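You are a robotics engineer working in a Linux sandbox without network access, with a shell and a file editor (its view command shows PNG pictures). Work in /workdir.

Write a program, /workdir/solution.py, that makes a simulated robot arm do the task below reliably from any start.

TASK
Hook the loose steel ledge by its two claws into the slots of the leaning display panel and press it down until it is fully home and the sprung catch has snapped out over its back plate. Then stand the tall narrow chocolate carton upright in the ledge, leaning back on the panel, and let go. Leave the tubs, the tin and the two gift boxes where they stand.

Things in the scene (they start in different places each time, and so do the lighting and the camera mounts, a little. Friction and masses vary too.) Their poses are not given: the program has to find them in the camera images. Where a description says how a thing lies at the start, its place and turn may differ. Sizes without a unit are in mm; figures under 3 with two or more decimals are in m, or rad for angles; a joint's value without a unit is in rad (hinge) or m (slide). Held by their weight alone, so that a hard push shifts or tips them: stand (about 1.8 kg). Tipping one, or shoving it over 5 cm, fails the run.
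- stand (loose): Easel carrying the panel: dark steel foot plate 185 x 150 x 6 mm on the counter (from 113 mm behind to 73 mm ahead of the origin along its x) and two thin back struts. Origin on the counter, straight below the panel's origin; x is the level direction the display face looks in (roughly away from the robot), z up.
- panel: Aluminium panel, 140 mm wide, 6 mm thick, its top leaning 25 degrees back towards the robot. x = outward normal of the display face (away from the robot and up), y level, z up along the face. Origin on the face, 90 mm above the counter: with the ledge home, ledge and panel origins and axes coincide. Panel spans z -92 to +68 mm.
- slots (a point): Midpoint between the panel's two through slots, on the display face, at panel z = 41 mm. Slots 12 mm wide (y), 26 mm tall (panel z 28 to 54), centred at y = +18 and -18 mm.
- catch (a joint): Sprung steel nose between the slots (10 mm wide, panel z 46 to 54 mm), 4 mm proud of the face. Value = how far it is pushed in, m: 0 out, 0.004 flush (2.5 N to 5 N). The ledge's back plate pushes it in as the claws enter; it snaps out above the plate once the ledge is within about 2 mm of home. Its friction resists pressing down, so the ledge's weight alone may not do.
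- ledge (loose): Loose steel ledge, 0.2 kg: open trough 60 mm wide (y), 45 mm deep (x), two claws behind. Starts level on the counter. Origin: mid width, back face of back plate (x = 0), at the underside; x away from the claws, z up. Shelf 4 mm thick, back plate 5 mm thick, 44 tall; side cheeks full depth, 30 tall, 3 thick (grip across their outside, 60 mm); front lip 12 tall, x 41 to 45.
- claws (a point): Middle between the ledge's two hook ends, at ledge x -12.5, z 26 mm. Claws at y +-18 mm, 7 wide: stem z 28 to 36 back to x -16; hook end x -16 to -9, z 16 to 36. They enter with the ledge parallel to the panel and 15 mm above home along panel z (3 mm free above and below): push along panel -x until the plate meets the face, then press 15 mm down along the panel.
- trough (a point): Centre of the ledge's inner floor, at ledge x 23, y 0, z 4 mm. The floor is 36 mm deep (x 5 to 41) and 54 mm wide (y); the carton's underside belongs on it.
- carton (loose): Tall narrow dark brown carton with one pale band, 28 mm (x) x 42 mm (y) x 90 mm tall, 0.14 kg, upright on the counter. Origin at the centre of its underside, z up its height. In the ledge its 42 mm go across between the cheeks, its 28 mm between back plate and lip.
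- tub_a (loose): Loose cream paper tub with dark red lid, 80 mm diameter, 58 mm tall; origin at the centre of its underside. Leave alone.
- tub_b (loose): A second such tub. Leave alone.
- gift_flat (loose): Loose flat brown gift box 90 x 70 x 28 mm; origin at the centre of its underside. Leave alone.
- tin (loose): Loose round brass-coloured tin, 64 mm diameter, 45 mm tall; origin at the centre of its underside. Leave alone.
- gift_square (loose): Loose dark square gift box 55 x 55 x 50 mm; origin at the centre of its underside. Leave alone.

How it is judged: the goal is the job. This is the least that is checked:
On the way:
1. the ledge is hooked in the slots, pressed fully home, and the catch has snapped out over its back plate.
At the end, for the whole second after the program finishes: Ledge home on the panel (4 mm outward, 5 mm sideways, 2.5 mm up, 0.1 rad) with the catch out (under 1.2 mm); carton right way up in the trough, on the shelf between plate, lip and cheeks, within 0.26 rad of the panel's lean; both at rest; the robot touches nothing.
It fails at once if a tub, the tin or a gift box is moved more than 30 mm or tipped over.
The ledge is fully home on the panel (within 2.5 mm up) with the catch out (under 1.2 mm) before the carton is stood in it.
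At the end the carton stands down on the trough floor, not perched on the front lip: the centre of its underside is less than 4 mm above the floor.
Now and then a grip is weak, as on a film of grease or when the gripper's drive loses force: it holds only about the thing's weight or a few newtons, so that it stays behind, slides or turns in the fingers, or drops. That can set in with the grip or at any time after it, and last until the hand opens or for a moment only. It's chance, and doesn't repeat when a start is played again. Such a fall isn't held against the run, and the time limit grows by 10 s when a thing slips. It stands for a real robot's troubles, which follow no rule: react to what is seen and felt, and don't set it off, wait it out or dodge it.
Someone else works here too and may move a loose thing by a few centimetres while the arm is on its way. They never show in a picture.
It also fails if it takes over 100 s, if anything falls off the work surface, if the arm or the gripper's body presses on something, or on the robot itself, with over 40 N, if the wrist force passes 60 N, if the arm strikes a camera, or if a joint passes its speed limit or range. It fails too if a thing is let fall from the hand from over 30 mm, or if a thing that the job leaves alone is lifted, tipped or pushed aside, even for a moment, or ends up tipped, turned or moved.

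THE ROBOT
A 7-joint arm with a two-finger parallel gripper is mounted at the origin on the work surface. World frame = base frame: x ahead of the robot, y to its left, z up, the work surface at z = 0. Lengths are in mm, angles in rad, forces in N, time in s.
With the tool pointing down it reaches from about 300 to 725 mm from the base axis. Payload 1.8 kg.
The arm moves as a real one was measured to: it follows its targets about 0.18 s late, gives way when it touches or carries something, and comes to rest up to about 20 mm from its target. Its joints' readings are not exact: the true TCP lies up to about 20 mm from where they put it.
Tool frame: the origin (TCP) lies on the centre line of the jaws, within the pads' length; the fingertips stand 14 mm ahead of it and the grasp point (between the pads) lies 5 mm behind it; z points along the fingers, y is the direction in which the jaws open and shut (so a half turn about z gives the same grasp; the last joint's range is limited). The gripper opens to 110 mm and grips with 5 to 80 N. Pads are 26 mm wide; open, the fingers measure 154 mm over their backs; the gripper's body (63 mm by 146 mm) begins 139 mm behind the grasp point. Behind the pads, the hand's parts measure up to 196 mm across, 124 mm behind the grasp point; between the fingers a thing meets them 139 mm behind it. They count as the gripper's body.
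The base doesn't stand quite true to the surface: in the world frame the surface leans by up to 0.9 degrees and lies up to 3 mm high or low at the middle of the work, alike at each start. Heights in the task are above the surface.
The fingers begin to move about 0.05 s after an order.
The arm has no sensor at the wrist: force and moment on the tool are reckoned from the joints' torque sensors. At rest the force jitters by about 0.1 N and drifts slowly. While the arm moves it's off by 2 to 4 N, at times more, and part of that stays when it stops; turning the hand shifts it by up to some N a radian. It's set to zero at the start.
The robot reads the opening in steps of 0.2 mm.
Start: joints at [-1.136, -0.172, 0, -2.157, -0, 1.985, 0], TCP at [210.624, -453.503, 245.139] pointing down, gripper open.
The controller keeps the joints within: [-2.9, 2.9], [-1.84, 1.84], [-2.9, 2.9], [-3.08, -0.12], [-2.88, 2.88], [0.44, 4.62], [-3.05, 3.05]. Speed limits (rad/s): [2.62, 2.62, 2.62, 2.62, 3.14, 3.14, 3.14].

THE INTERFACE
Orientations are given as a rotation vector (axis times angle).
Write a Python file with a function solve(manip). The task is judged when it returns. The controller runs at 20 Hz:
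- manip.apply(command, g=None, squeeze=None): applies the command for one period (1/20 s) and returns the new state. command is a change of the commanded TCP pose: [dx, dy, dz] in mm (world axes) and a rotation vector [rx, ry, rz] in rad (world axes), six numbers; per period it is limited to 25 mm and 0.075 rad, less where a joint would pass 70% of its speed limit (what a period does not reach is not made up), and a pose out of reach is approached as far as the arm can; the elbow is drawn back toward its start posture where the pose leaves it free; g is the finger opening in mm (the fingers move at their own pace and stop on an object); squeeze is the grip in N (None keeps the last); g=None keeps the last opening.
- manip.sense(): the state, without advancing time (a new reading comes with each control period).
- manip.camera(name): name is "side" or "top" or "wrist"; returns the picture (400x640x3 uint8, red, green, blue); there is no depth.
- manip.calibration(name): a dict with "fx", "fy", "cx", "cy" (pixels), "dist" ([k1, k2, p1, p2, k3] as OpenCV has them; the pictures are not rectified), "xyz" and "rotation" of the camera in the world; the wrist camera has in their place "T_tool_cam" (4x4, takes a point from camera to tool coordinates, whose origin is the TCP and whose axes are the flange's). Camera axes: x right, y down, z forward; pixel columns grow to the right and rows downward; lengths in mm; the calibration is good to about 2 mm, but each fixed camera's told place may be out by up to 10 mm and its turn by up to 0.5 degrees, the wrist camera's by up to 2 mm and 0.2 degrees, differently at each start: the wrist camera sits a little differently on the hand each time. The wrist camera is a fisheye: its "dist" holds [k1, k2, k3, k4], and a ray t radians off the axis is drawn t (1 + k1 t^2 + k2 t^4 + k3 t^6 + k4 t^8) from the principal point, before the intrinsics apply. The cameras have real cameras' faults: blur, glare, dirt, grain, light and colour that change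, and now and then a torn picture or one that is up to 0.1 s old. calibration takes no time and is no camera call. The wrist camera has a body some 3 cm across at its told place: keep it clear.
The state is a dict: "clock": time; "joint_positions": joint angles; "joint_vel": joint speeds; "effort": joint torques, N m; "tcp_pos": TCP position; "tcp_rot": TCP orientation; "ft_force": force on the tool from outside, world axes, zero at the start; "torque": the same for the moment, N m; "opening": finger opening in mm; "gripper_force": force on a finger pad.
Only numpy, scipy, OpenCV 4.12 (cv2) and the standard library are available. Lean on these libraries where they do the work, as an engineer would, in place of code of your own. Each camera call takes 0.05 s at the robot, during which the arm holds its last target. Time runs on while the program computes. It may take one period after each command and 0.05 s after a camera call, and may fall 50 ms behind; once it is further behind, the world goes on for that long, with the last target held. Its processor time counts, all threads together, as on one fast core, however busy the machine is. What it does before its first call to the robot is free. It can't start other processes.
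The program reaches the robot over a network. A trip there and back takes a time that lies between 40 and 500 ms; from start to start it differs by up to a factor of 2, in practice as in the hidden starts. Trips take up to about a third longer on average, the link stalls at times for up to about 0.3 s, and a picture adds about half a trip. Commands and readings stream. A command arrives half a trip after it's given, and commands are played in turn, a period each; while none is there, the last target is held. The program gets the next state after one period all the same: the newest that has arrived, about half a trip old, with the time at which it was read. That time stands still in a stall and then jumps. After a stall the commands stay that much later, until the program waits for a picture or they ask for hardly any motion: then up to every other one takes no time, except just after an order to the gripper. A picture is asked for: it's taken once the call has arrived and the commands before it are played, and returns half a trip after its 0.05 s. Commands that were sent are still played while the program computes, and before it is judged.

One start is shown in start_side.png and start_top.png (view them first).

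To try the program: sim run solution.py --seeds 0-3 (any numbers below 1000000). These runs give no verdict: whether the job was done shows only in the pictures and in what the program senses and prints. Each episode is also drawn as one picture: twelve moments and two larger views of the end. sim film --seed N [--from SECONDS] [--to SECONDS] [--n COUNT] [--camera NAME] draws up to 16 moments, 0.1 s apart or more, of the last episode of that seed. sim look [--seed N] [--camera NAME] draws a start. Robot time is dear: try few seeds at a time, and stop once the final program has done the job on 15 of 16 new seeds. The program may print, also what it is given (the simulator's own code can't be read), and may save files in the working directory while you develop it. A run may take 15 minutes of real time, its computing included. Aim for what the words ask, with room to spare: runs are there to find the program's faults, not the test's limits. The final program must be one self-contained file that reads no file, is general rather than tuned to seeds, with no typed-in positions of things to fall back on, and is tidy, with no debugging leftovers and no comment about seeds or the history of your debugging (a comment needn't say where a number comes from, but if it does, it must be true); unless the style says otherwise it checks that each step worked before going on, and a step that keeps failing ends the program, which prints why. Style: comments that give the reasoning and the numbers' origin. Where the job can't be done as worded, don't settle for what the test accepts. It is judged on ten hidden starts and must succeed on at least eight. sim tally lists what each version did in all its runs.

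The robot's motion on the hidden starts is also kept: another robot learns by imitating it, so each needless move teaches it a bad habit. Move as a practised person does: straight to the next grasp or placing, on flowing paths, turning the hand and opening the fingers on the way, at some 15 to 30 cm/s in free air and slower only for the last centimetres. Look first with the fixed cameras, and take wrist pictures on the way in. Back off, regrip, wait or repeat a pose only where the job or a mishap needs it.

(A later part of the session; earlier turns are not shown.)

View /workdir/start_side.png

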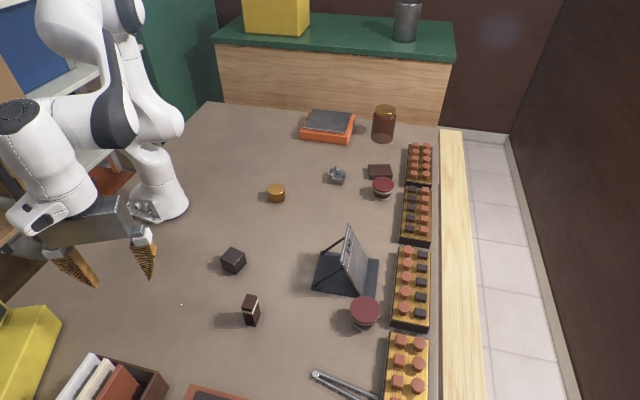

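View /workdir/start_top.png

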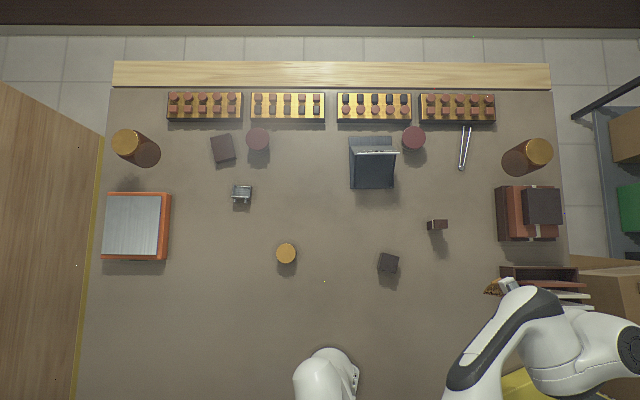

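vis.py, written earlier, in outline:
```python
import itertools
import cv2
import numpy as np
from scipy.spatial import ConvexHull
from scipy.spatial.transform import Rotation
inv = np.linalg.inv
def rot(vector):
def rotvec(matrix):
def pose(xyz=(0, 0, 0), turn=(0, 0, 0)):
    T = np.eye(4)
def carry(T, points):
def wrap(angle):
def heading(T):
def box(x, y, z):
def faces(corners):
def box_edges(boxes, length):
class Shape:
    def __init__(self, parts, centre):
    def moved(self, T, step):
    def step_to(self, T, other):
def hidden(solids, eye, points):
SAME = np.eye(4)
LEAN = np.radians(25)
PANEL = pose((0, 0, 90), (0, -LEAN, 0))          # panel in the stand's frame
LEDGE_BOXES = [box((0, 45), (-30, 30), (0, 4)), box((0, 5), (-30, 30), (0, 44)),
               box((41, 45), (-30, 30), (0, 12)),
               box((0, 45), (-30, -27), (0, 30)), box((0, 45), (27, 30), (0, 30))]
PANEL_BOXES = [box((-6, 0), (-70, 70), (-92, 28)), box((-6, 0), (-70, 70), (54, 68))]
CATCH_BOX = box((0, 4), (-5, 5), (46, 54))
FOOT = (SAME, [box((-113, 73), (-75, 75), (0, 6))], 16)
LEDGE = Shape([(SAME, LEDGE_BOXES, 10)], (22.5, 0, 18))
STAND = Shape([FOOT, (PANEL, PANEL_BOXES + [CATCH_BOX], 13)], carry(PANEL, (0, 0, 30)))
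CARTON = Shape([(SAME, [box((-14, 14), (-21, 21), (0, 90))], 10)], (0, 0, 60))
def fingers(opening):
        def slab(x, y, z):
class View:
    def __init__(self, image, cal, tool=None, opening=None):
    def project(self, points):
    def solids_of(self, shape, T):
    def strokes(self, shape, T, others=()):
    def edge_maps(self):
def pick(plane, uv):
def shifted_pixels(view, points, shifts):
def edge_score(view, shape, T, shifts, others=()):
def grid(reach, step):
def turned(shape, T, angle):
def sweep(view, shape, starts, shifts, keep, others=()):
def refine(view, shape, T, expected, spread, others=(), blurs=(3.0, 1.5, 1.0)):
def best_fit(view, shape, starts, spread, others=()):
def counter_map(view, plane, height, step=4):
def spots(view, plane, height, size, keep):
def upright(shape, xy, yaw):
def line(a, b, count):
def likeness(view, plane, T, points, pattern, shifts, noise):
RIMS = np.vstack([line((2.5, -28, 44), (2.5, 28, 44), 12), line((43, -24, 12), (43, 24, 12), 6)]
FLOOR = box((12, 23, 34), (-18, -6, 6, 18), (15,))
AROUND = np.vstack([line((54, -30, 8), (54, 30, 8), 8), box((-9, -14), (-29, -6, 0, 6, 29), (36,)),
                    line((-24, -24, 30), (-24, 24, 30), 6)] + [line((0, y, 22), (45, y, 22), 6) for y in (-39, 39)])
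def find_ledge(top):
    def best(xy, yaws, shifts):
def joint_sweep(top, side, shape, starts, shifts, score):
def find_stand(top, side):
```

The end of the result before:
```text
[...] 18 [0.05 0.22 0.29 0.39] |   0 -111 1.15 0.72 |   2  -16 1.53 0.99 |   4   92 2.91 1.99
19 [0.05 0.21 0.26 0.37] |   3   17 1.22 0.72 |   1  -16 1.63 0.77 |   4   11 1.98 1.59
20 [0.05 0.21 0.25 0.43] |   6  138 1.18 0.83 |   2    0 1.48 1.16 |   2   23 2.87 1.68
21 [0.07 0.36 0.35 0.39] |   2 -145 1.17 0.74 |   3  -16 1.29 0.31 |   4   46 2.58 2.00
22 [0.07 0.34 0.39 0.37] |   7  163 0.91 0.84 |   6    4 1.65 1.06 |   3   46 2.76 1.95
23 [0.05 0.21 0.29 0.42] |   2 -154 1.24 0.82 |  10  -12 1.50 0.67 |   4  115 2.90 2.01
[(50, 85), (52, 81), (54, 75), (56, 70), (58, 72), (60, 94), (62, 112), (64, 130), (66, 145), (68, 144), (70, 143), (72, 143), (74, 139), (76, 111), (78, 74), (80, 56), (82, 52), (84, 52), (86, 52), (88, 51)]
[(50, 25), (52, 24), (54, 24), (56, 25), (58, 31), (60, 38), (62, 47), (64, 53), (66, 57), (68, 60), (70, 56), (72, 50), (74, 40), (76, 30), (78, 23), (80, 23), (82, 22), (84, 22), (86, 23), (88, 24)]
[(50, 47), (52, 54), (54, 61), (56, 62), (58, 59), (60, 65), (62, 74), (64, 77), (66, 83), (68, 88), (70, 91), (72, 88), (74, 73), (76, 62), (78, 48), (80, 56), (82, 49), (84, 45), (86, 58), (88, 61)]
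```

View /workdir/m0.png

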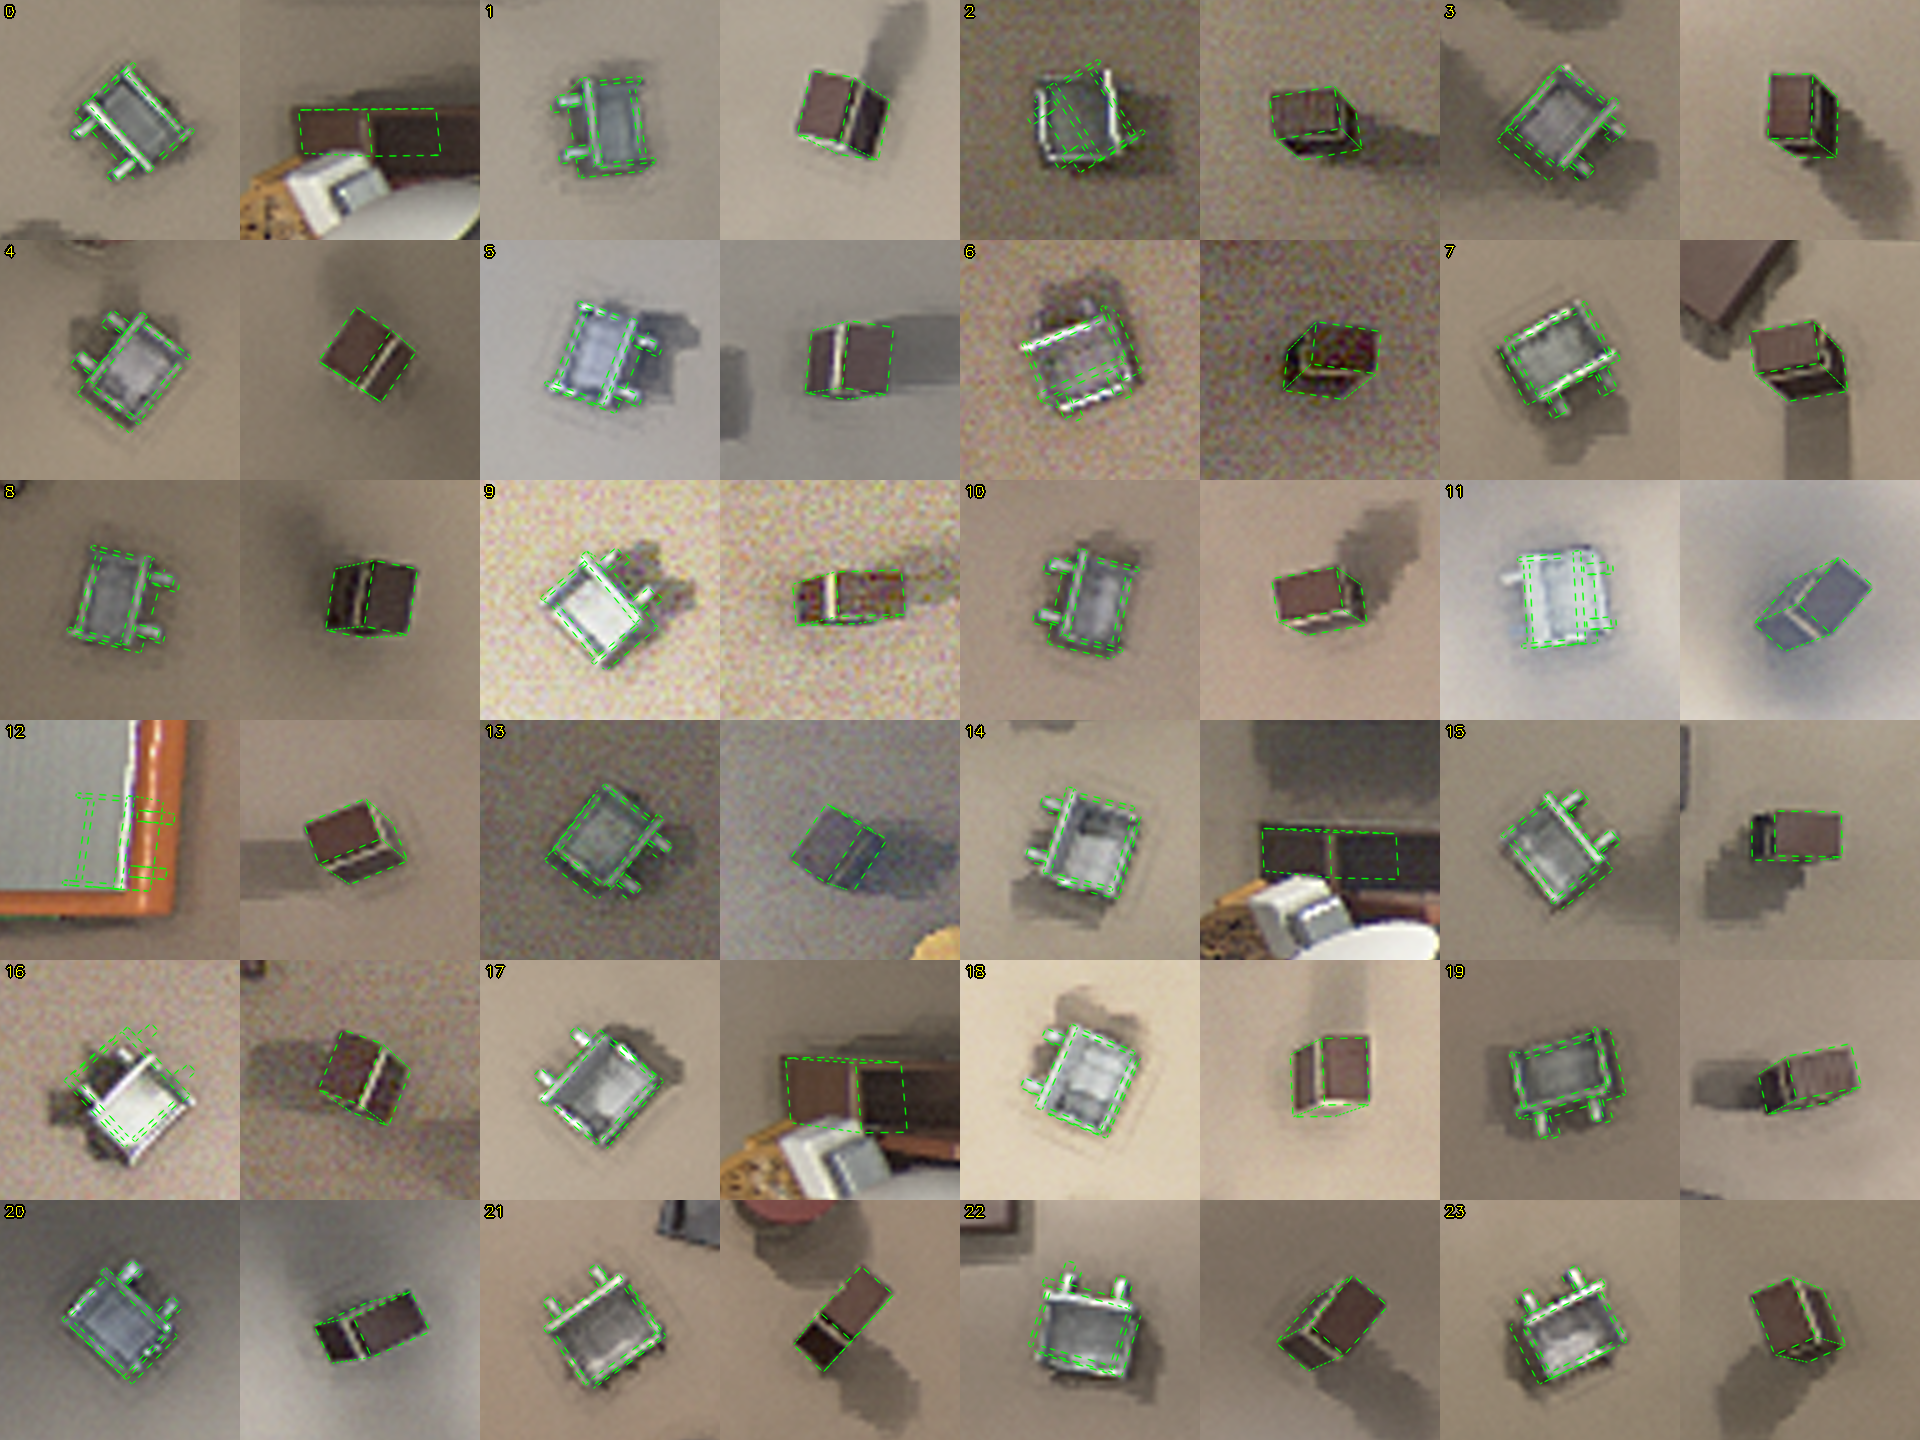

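```bash
cd /workdir; cat > t3.py <<'E'
from vis import *; import pickle,geo
np.set_printoptions(precision=2,suppress=True,linewidth=200)
L,C,S=pickle.load(open('d/labels.pkl','rb'))
def disc(r0,r1):
    y,x=np.mgrid[-22:23,-22:23]*4; r=np.hypot(x,y); k=((r>=r0)&(r<=r1)).astype(np.float32); return k/k.sum()
def rank(points,blob,g):
    radius = np.hypot(points[..., 0], points[..., 1])
    peak = (blob == cv2.dilate(blob, np.ones((13, 13)))) & (radius > 280) & (radius < 770)
    P=points[peak][np.argsort(-blob[peak])]; d=np.linalg.norm((P-g)[:,:2],axis=1); i=d.argmin(); return '%2d %2.0f'%(i,d[i])
for s in range(24):
    D=pickle.load(open(f'd/fix_{s}.pkl','rb')); top=View(*D['top']); tc=D['top'][1]
    light=top.smooth[...,0]; lg=np.log(light.clip(5)+10)
    ridge=lg-cv2.GaussianBlur(lg,(0,0),1.6)
    busy=np.tanh(np.abs(ridge)/0.06)
    p,b=counter_map(top,busy,20); f=lambda a,k:cv2.filter2D(a,-1,k)
    tint=-top.smooth[...,1]/(cv2.blur(light,(25,25))+20)
    _,t=counter_map(top,tint,20)
    g=geo.onplane(tc,L[s],20)
    b1=f(b,disc(0,34)-disc(52,80)); t1=f(t,disc(0,28))-f(t,disc(48,70))
    _,rough=counter_map(top,lg,55); 
    ringmean=f(rough,disc(50,75)); ringsd=np.sqrt((f(rough**2,disc(50,75))-ringmean**2).clip(0))
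    c1=ringmean-f(rough,disc(0,20))
    gc=geo.onplane(tc,C[s],55); pc,_=counter_map(top,lg,55)
    print(s,rank(p,b1,g),'|',rank(p,t1,g),'|',rank(p,b1+3*t1.clip(-1,.1),g),'| C',rank(pc,c1,gc),'|',rank(pc,c1-1.5*ringsd,gc),'|',rank(pc,c1/(ringsd+.1),gc))
E
python3 t3.py
```

```text
0  0  2 |  1  3 |  0  2 | C  6 20 |  0 21 |  0 21
1  1  7 |  1  3 |  0  7 | C  0 10 |  0 10 |  0 11
2  2  6 |  1  8 |  0  6 | C  6 18 |  0 18 |  1 22
3  2  6 |  2  2 |  0  6 | C  0 12 |  0 17 |  0 17
4  0  8 |  1  6 |  0  8 | C  3  7 |  1  7 |  1  7
5  0  7 |  0  5 |  0  7 | C  6 14 |  2 18 |  2 18
6  1  5 |  1  4 |  0  5 | C  1 15 |  0 15 |  0 15
7  0  5 |  1  1 |  0  5 | C  2 23 |  0 27 |  2 27
8  1  1 |  1  5 |  1  1 | C  1 12 |  0 12 |  0 16
9  0 10 |  1  6 |  0 10 | C  8 10 |  1 10 |  1 10
10  0  7 |  1  2 |  0  7 | C  2 18 |  0 23 |  0 25
11  0  2 |  8  4 |  0  2 | C  0 18 |  0 11 |  0  7
12  0  7 |  1  3 |  0  7 | C  4  7 |  2  7 |  1  7
13  0  9 |  1  2 |  0  9 | C  5 23 |  1 23 |  1 26
14  0  3 |  1  3 |  0  3 | C  4 21 |  0 24 |  0 24
15  0  3 |  1  6 |  0  3 | C  5 13 |  1 19 |  1 19
16  0  9 |  1  9 |  0  9 | C  7 14 |  0 14 |  0 16
17  0  2 |  1  2 |  0  2 | C 12  6 |  1  6 |  1  6
18  1 12 |  1  3 |  0 12 | C  3  4 |  0  4 |  0  4
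19  0  6 |  1  6 |  0  6 | C  2 26 |  0 26 |  0 26
20  1  3 |  1  4 |  0  3 | C  1 17 |  0 16 |  1 16
21  0  6 |  1  4 |  0  6 | C  2 17 |  1 20 |  1 19
22  0  4 |  1  6 |  0  4 | C  8 14 |  2  6 |  2  6
23  0  9 |  1  0 |  0  9 | C  4 12 |  1 15 |  1 23
```

```bash
cd /workdir; cat > t4.py <<'E'
from vis import *; import pickle,geo
np.set_printoptions(precision=2,suppress=True,linewidth=200)
L,C,S=pickle.load(open('d/labels.pkl','rb'))
Y=np.radians([-48,-87,92,52,-128,72,-159,26,77,129,-102,-80,72,52,-102,129,-135,-128,-111,14,138,-145,175,-154])
points = np.vstack([RIMS, FLOOR, AROUND]); rim = (np.arange(len(points)) < len(RIMS))*1.; steel = (np.arange(len(points)) < len(RIMS) + len(FLOOR))*1.
yaws=np.arange(0,2*np.pi,np.pi/20); sh=grid(30,2.); F=[]
for s in range(24):
    D=pickle.load(open(f'd/fix_{s}.pkl','rb')); g=geo.onplane(D['top'][1],L[s],20); f=[]
    for v in View(*D['top']),View(*D['side']):
        light=v.smooth[...,0]; r=light-cv2.GaussianBlur(light,(0,0),1.6); r2=np.tanh(r/(cv2.GaussianBlur(abs(r),(0,0),4)+1)/1.5)*10
        blue=cv2.GaussianBlur(-v.smooth[...,1],(0,0),.8)
        st=[upright(LEDGE,g,y) for y in yaws]
        f.append([[likeness(v,r,T,points,rim,sh,2) for T in st],[likeness(v,r2,T,points,rim,sh,2) for T in st],[likeness(v,blue,T,points,steel,sh,2) for T in st],[likeness(v,abs(r2),T,points,steel,sh,2) for T in st],[edge_score(v,LEDGE,T,sh) for T in st]])
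    F.append(f)
F=np.array(F,np.float32).reshape(24,2,5,40,31,31)
def ev(wt,ws):
    a=np.einsum('sfyab,f->syab',F[:,0],wt)[:,:,8:23,8:23].max((2,3)); b=np.einsum('sfyab,f->syab',F[:,1],ws).max((2,3)); sc=a+b
    ok=np.abs(wrap(yaws[None]-Y[:,None]))<.35
    m=np.where(ok,sc,-9).max(1)-np.where(~ok,sc,-9).max(1); print(wt,ws,(m>0).sum(),np.sort(m)[:6],np.argsort(m)[:4],'%.2f'%m.mean())
for w in np.eye(5): ev(w,0*w); ev(0*w,w)
for wt in [0,1,.7,0,0],[0,1,.7,0,1],[0,1,.5,0,2],[0,1,.5,.5,2],[0,1,.3,0,3]:
  for ws in [0,0,0,0,0],[0,0,0,0,2],[0,.5,0,0,2],[0,1,.3,0,2]: ev(wt,ws)
E
python3 t4.py
```

```text
[1. 0. 0. 0. 0.] [0. 0. 0. 0. 0.] 24 [0.   0.01 0.01 0.06 0.07 0.08] [ 7 11 10  1] 0.14
[0. 0. 0. 0. 0.] [1. 0. 0. 0. 0.] 20 [-0.09 -0.08 -0.04 -0.01  0.    0.  ] [ 6 21 14 20] 0.09
[0. 1. 0. 0. 0.] [0. 0. 0. 0. 0.] 18 [-0.11 -0.07 -0.06 -0.04 -0.01 -0.  ] [ 1 10 18 11] 0.06
[0. 0. 0. 0. 0.] [0. 1. 0. 0. 0.] 17 [-0.12 -0.07 -0.07 -0.03 -0.02 -0.01] [21  7  6 14] 0.05
[0. 0. 1. 0. 0.] [0. 0. 0. 0. 0.] 24 [0.03 0.07 0.07 0.09 0.09 0.09] [ 2 11 13  7] 0.13
[0. 0. 0. 0. 0.] [0. 0. 1. 0. 0.] 16 [-0.23 -0.17 -0.16 -0.11 -0.04 -0.03] [19  6  9 21] 0.03
[0. 0. 0. 1. 0.] [0. 0. 0. 0. 0.] 19 [-0.05 -0.04 -0.03 -0.02 -0.02  0.  ] [18  6  2  4] 0.04
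[0. 0. 0. 0. 0.] [0. 0. 0. 1. 0.] 9 [-0.15 -0.15 -0.14 -0.09 -0.09 -0.08] [16 20 18 22] 0.00
[0. 0. 0. 0. 1.] [0. 0. 0. 0. 0.] 24 [0.03 0.03 0.04 0.04 0.05 0.06] [ 7  4  5 13] 0.09
[0. 0. 0. 0. 0.] [0. 0. 0. 0. 1.] 21 [-0.08 -0.06 -0.05  0.01  0.02  0.02] [ 6 15  9 19] 0.06
[0, 1, 0.7, 0, 0] [0, 0, 0, 0, 0] 24 [0.09 0.11 0.13 0.18 0.19 0.19] [18 11  2 13] 0.28
[0, 1, 0.7, 0, 0] [0, 0, 0, 0, 2] 24 [0.21 0.23 0.24 0.25 0.29 0.35] [ 7 15  6 11] 0.47
[0, 1, 0.7, 0, 0] [0, 0.5, 0, 0, 2] 24 [0.23 0.33 0.36 0.38 0.46 0.46] [ 7  2 15  6] 0.57
[0, 1, 0.7, 0, 0] [0, 1, 0.3, 0, 2] 24 [0.35 0.38 0.45 0.51 0.56 0.59] [ 7 15  6  2] 0.72
[0, 1, 0.7, 0, 1] [0, 0, 0, 0, 0] 24 [0.26 0.28 0.29 0.33 0.35 0.37] [11 18  2 10] 0.45
[0, 1, 0.7, 0, 1] [0, 0, 0, 0, 2] 24 [0.36 0.4  0.41 0.45 0.46 0.5 ] [ 7 11  6 15] 0.65
[0, 1, 0.7, 0, 1] [0, 0.5, 0, 0, 2] 24 [0.38 0.49 0.55 0.58 0.61 0.62] [ 7  2  6 15] 0.75
[0, 1, 0.7, 0, 1] [0, 1, 0.3, 0, 2] 24 [0.5  0.57 0.57 0.67 0.69 0.72] [ 7 15  6  2] 0.90
[0, 1, 0.5, 0, 2] [0, 0, 0, 0, 0] 24 [0.34 0.37 0.38 0.4  0.42 0.42] [ 7 11 10  3] 0.52
[0, 1, 0.5, 0, 2] [0, 0, 0, 0, 2] 24 [0.39 0.45 0.46 0.48 0.51 0.52] [ 7 15 19  6] 0.72
[0, 1, 0.5, 0, 2] [0, 0.5, 0, 0, 2] 24 [0.44 0.58 0.62 0.62 0.63 0.66] [ 7 19  6 15] 0.82
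[0, 1, 0.5, 0, 2] [0, 1, 0.3, 0, 2] 24 [0.55 0.63 0.66 0.73 0.73 0.75] [ 7 15  6  9] 0.97
[0, 1, 0.5, 0.5, 2] [0, 0, 0, 0, 0] 24 [0.41 0.44 0.46 0.47 0.51 0.51] [ 2  7 10 19] 0.61
[0, 1, 0.5, 0.5, 2] [0, 0, 0, 0, 2] 24 [0.44 0.49 0.51 0.61 0.62 0.65] [ 6  7 19  9] 0.82
[0, 1, 0.5, 0.5, 2] [0, 0.5, 0, 0, 2] 24 [0.51 0.58 0.61 0.74 0.76 0.8 ] [ 7  6 19  2] 0.93
[0, 1, 0.5, 0.5, 2] [0, 1, 0.3, 0, 2] 24 [0.62 0.67 0.78 0.8  0.82 0.88] [ 7  6 19 15] 1.08
[0, 1, 0.3, 0, 3] [0, 0, 0, 0, 0] 24 [0.34 0.35 0.35 0.39 0.46 0.47] [19  7 10  3] 0.57
[0, 1, 0.3, 0, 3] [0, 0, 0, 0, 2] 24 [0.39 0.45 0.46 0.52 0.53 0.54] [ 7 19 15  5] 0.76
[0, 1, 0.3, 0, 3] [0, 0.5, 0, 0, 2] 24 [0.44 0.56 0.63 0.67 0.68 0.73] [ 7 19 15  9] 0.87
[0, 1, 0.3, 0, 3] [0, 1, 0.3, 0, 2] 24 [0.58 0.64 0.72 0.74 0.75 0.8 ] [ 7 15 19  9] 1.03
```

```bash
cd /workdir; cat > kin.py <<'E'
from vis import *
DH=[(0,333,0),(0,0,-1),(0,316,1),(82.5,0,1),(-82.5,384,-1),(0,0,1),(88,0,1)]
def fk(q,tool=0):
    T=np.eye(4);A=[]
    for (a,d,al),t in zip(DH,q):
        T=T@pose((a,0,0),(al*np.pi/2,0,0))@pose((0,0,d),(0,0,t)); A.append(T)
    T=T@pose((0,0,107+tool))
    return T,np.array([np.r_[np.cross(a[:3,2],T[:3,3]-a[:3,3]),a[:3,2]] for a in A]).T
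E
python3 - <<'E'
from kin import *; import pickle
np.set_printoptions(precision=2,suppress=True,linewidth=220)
T,J=fk([-1.136,-0.172,0,-2.157,0,1.985,0]); print(T); tool=T[2,3]-245.139; print(tool)
for s in 0,1,6,11:
    LOG,P,cal=pickle.load(open(f'd/p1_{s}.pkl','rb'))
    for tag,im,x in P:
        q,R,_=min(LOG,key=lambda l:abs(l[2]['clock']-x['clock']+.2))
        T,J=fk(x['joint_positions'],tool)
        e=np.r_[x['tcp_pos']-q,rotvec(rot(x['tcp_rot'])@R.T)]
        print(s,tag,q.round(),x['joint_positions'],'e',e[:3],np.degrees(e[3:]),'az-yaw %.2f'%wrap(np.arctan2(q[1],q[0])-np.arctan2(R[1,0],R[0,0])),x['ft_force'],np.abs(T[:3,3]-x['tcp_pos']).max().round(1))
E
```

```text
[[   0.42   -0.91   -0.    210.58]
 [  -0.91   -0.42   -0.   -453.41]
 [   0.      0.     -1.    472.44]
 [   0.      0.      0.      1.  ]]
227.29688713968778
0 l [ 487. -248.  190.] [-0.7   0.01  0.23 -2.1   0.01  2.1   0.24] e [-4.07  4.2  -5.3 ] [1.06 0.37 0.74] az-yaw 0.26 [-4.28  1.25 -2.23] 0.0
0 l [ 487. -248.  110.] [-0.62  0.14  0.15 -2.17 -0.01  2.29  0.25] e [-0.56  2.5  -9.12] [1.29 0.76 0.97] az-yaw 0.26 [-4.59  0.66 -0.36] 0.0
0 l [ 487. -248.   75.] [-0.57  0.19  0.1  -2.2  -0.01  2.37  0.25] e [-0.81  2.1  -5.22] [1.13 0.66 0.91] az-yaw 0.26 [-3.79  0.22  0.33] 0.0
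0 p [567.  39. 224.] [-0.18 -0.24  0.3  -2.45 -0.15  2.6   0.49] e [ 2.7   0.47 -6.66] [0.13 1.54 0.76] az-yaw 0.33 [-5.63 -0.61 -1.69] 0.0
0 p [576.  36. 145.] [-0.18 -0.07  0.26 -2.51 -0.37  2.81  0.67] e [ -3.25  -1.03 -10.51] [-0.03  1.49  0.67] az-yaw 0.32 [-6.01 -2.6  -2.84] 0.0
0 p [576.  36. 145.] [-0.07  0.02  0.16 -2.3  -0.14  2.51  0.46] e [ 2.   -2.27 -6.42] [-0.42 -0.79 -0.3 ] az-yaw 0.32 [-6.74 -1.99 -3.14] 0.0
0 c [560. 304. 200.] [ 0.32  0.28  0.2  -1.73 -0.07  2.02  0.52] e [ 4.58 -1.67 -7.64] [ 0.04 -0.81  0.74] az-yaw 0.50 [-8.3  -0.02 -0.73] 0.0
0 c [560. 304. 135.] [ 0.38  0.36  0.12 -1.78 -0.06  2.12  0.52] e [ 1.39 -3.41 -8.89] [-0.94  0.76  0.56] az-yaw 0.50 [-8.45 -3.14  0.05] 0.0
1 l [ 593. -315.  190.] [-0.63  0.39  0.17 -1.59 -0.07  1.99  1.11] e [ 1.4  -2.25 -7.  ] [-0.34 -0.61  0.99] az-yaw 1.08 [-1.45  2.57 -1.51] 0.0
1 l [ 593. -315.  110.] [-0.58  0.49  0.1  -1.65 -0.07  2.12  1.11] e [-1.62 -2.   -9.9 ] [0.13 1.15 0.85] az-yaw 1.08 [-1.39  1.34 -0.39] 0.0
1 l [ 593. -315.   75.] [-0.54  0.52  0.07 -1.68 -0.05  2.19  1.11] e [-2.24 -1.68 -5.79] [0.01 1.1  0.4 ] az-yaw 1.08 [-1.64  0.82  2.35] 0.0
1 p [697. -15. 224.] [-0.29  0.14  0.23 -2.02  0.17  2.55 -0.42] e [ 3.04 -1.   -7.89] [ 0.06  1.3  -0.27] az-yaw -0.27 [-1.07  5.3   1.67] 0.0
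1 p [706. -13. 145.] [-0.22  0.27  0.18 -2.08  0.19  2.73 -0.45] e [ -1.87  -0.49 -12.13] [ 0.07  1.27 -0.27] az-yaw -0.26 [1.29 4.5  1.94] 0.0
1 p [706. -13. 145.] [-0.12  0.37  0.08 -1.81  0.06  2.38 -0.34] e [ 1.2   1.38 -6.18] [ 0.59 -0.8   0.85] az-yaw -0.26 [ 0.09  5.49 -0.36] 0.0
1 c [509. 378. 200.] [ 0.48  0.27  0.17 -1.75 -0.05  2.03  0.65] e [ 2.8  -0.53 -6.64] [ 0.53 -0.53  0.88] az-yaw 0.64 [ 1.59  4.99 -1.07] 0.0
1 c [509. 378. 135.] [ 0.54  0.35  0.11 -1.8  -0.05  2.13  0.65] e [ 1.35 -2.9  -8.51] [-0.83  0.78  0.88] az-yaw 0.64 [0.94 4.54 1.16] 0.0
6 l [513. 400. 190.] [ 0.48  0.33  0.2  -1.69 -0.07  2.02 -2.77] e [ 0.73 -0.38 -7.33] [ 0.31 -0.33 -0.72] az-yaw -2.83 [-0.11 -3.09 -0.98] 0.0
6 l [513. 400. 110.] [ 0.54  0.43  0.14 -1.75 -0.07  2.15 -2.77] e [ -1.07  -2.53 -10.38] [-0.93  1.02 -0.61] az-yaw -2.83 [-0.3  -5.11  1.02] 0.0
6 l [513. 400.  75.] [ 0.57  0.47  0.1  -1.78 -0.07  2.22 -2.78] e [-0.22 -4.38 -6.25] [-1.21  0.65 -0.47] az-yaw -2.83 [-0.19 -3.88  2.07] 0.0
6 p [547. -82. 224.] [-0.12 -0.28 -0.05 -2.52  0.1   2.64 -0.21] e [ 4.28  1.62 -8.01] [0.62 1.36 1.1 ] az-yaw -0.10 [-3.81 -0.32 -0.92] 0.0
6 p [556. -83. 145.] [-0.11 -0.13 -0.05 -2.59  0.12  2.87 -0.21] e [-1.85 -2.88 -6.52] [-0.16  1.35 -0.18] az-yaw -0.10 [-3.38 -0.05  1.06] 0.0
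6 p [556. -83. 145.] [-0.12 -0.03 -0.03 -2.36  0.05  2.54 -0.16] e [ 1.73  1.88 -6.48] [ 0.33 -0.72  0.95] az-yaw -0.10 [-3.92 -1.9  -0.08] 0.0
6 c [ 601. -266.  200.] [-0.32  0.35 -0.11 -1.64  0.04  1.99 -0.43] e [ 4.48 -0.83 -8.44] [-0.48 -0.52 -0.37] az-yaw -0.42 [-4.17 -1.37  0.75] 0.0
6 c [ 601. -266.  135.] [-0.35  0.42 -0.07 -1.69  0.04  2.09 -0.43] e [ 0.37  1.94 -8.52] [ 0.59  0.94 -0.41] az-yaw -0.42 [-5.82 -1.45  0.39] 0.0
11 l [350. 260. 190.] [-0.01 -0.39  0.61 -2.45  0.26  2.09  1.89] e [-5.35 -3.82 -3.55] [-0.18  1.04  0.86] az-yaw 2.12 [ 0.67 -0.85  0.75] 0.0
11 l [350. 260. 110.] [ 0.19 -0.2   0.44 -2.55  0.14  2.34  2.  ] e [-4.01 -1.17 -5.07] [0.   1.55 0.86] az-yaw 2.12 [ 1.13 -2.07  2.21] 0.0
11 l [350. 260.  75.] [ 0.34 -0.11  0.3  -2.58  0.07  2.44  2.05] e [-3.19 -1.32 -3.76] [-0.11  1.5   0.82] az-yaw 2.12 [-0.35  0.69  2.55] 0.0
11 p [599.  80. 224.] [ 0.3  -0.13 -0.1  -2.32 -0.37  2.55  0.72] e [ 0.21 -0.57 -3.91] [-0.32  0.91 -0.91] az-yaw 0.38 [ 0.56 -0.11  3.64] 0.0
11 p [607.  78. 145.] [ 0.23  0.03 -0.07 -2.38 -0.44  2.76  0.77] e [ -2.61  -0.49 -11.27] [-0.35  1.49  0.63] az-yaw 0.37 [ 0.61 -1.37  0.75] 0.0
11 p [607.  78. 145.] [ 0.2   0.11 -0.04 -2.17 -0.14  2.48  0.51] e [ 1.83 -1.67 -6.08] [-0.52 -0.88 -0.26] az-yaw 0.37 [0.59 2.05 1.4 ] 0.0
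11 c [ 494. -410.  200.] [-0.48  0.3  -0.24 -1.71  0.08  2.01 -0.73] e [ 2.77 -0.08 -7.26] [-0.46 -0.49 -0.34] az-yaw -0.69 [ 0.48 -3.37  0.3 ] 0.0
11 c [ 494. -410.  135.] [-0.56  0.38 -0.14 -1.76  0.07  2.11 -0.73] e [ 0.94  2.23 -9.35] [ 0.97  0.72 -0.1 ] az-yaw -0.69 [2.21 0.4  1.24] 0.0
```

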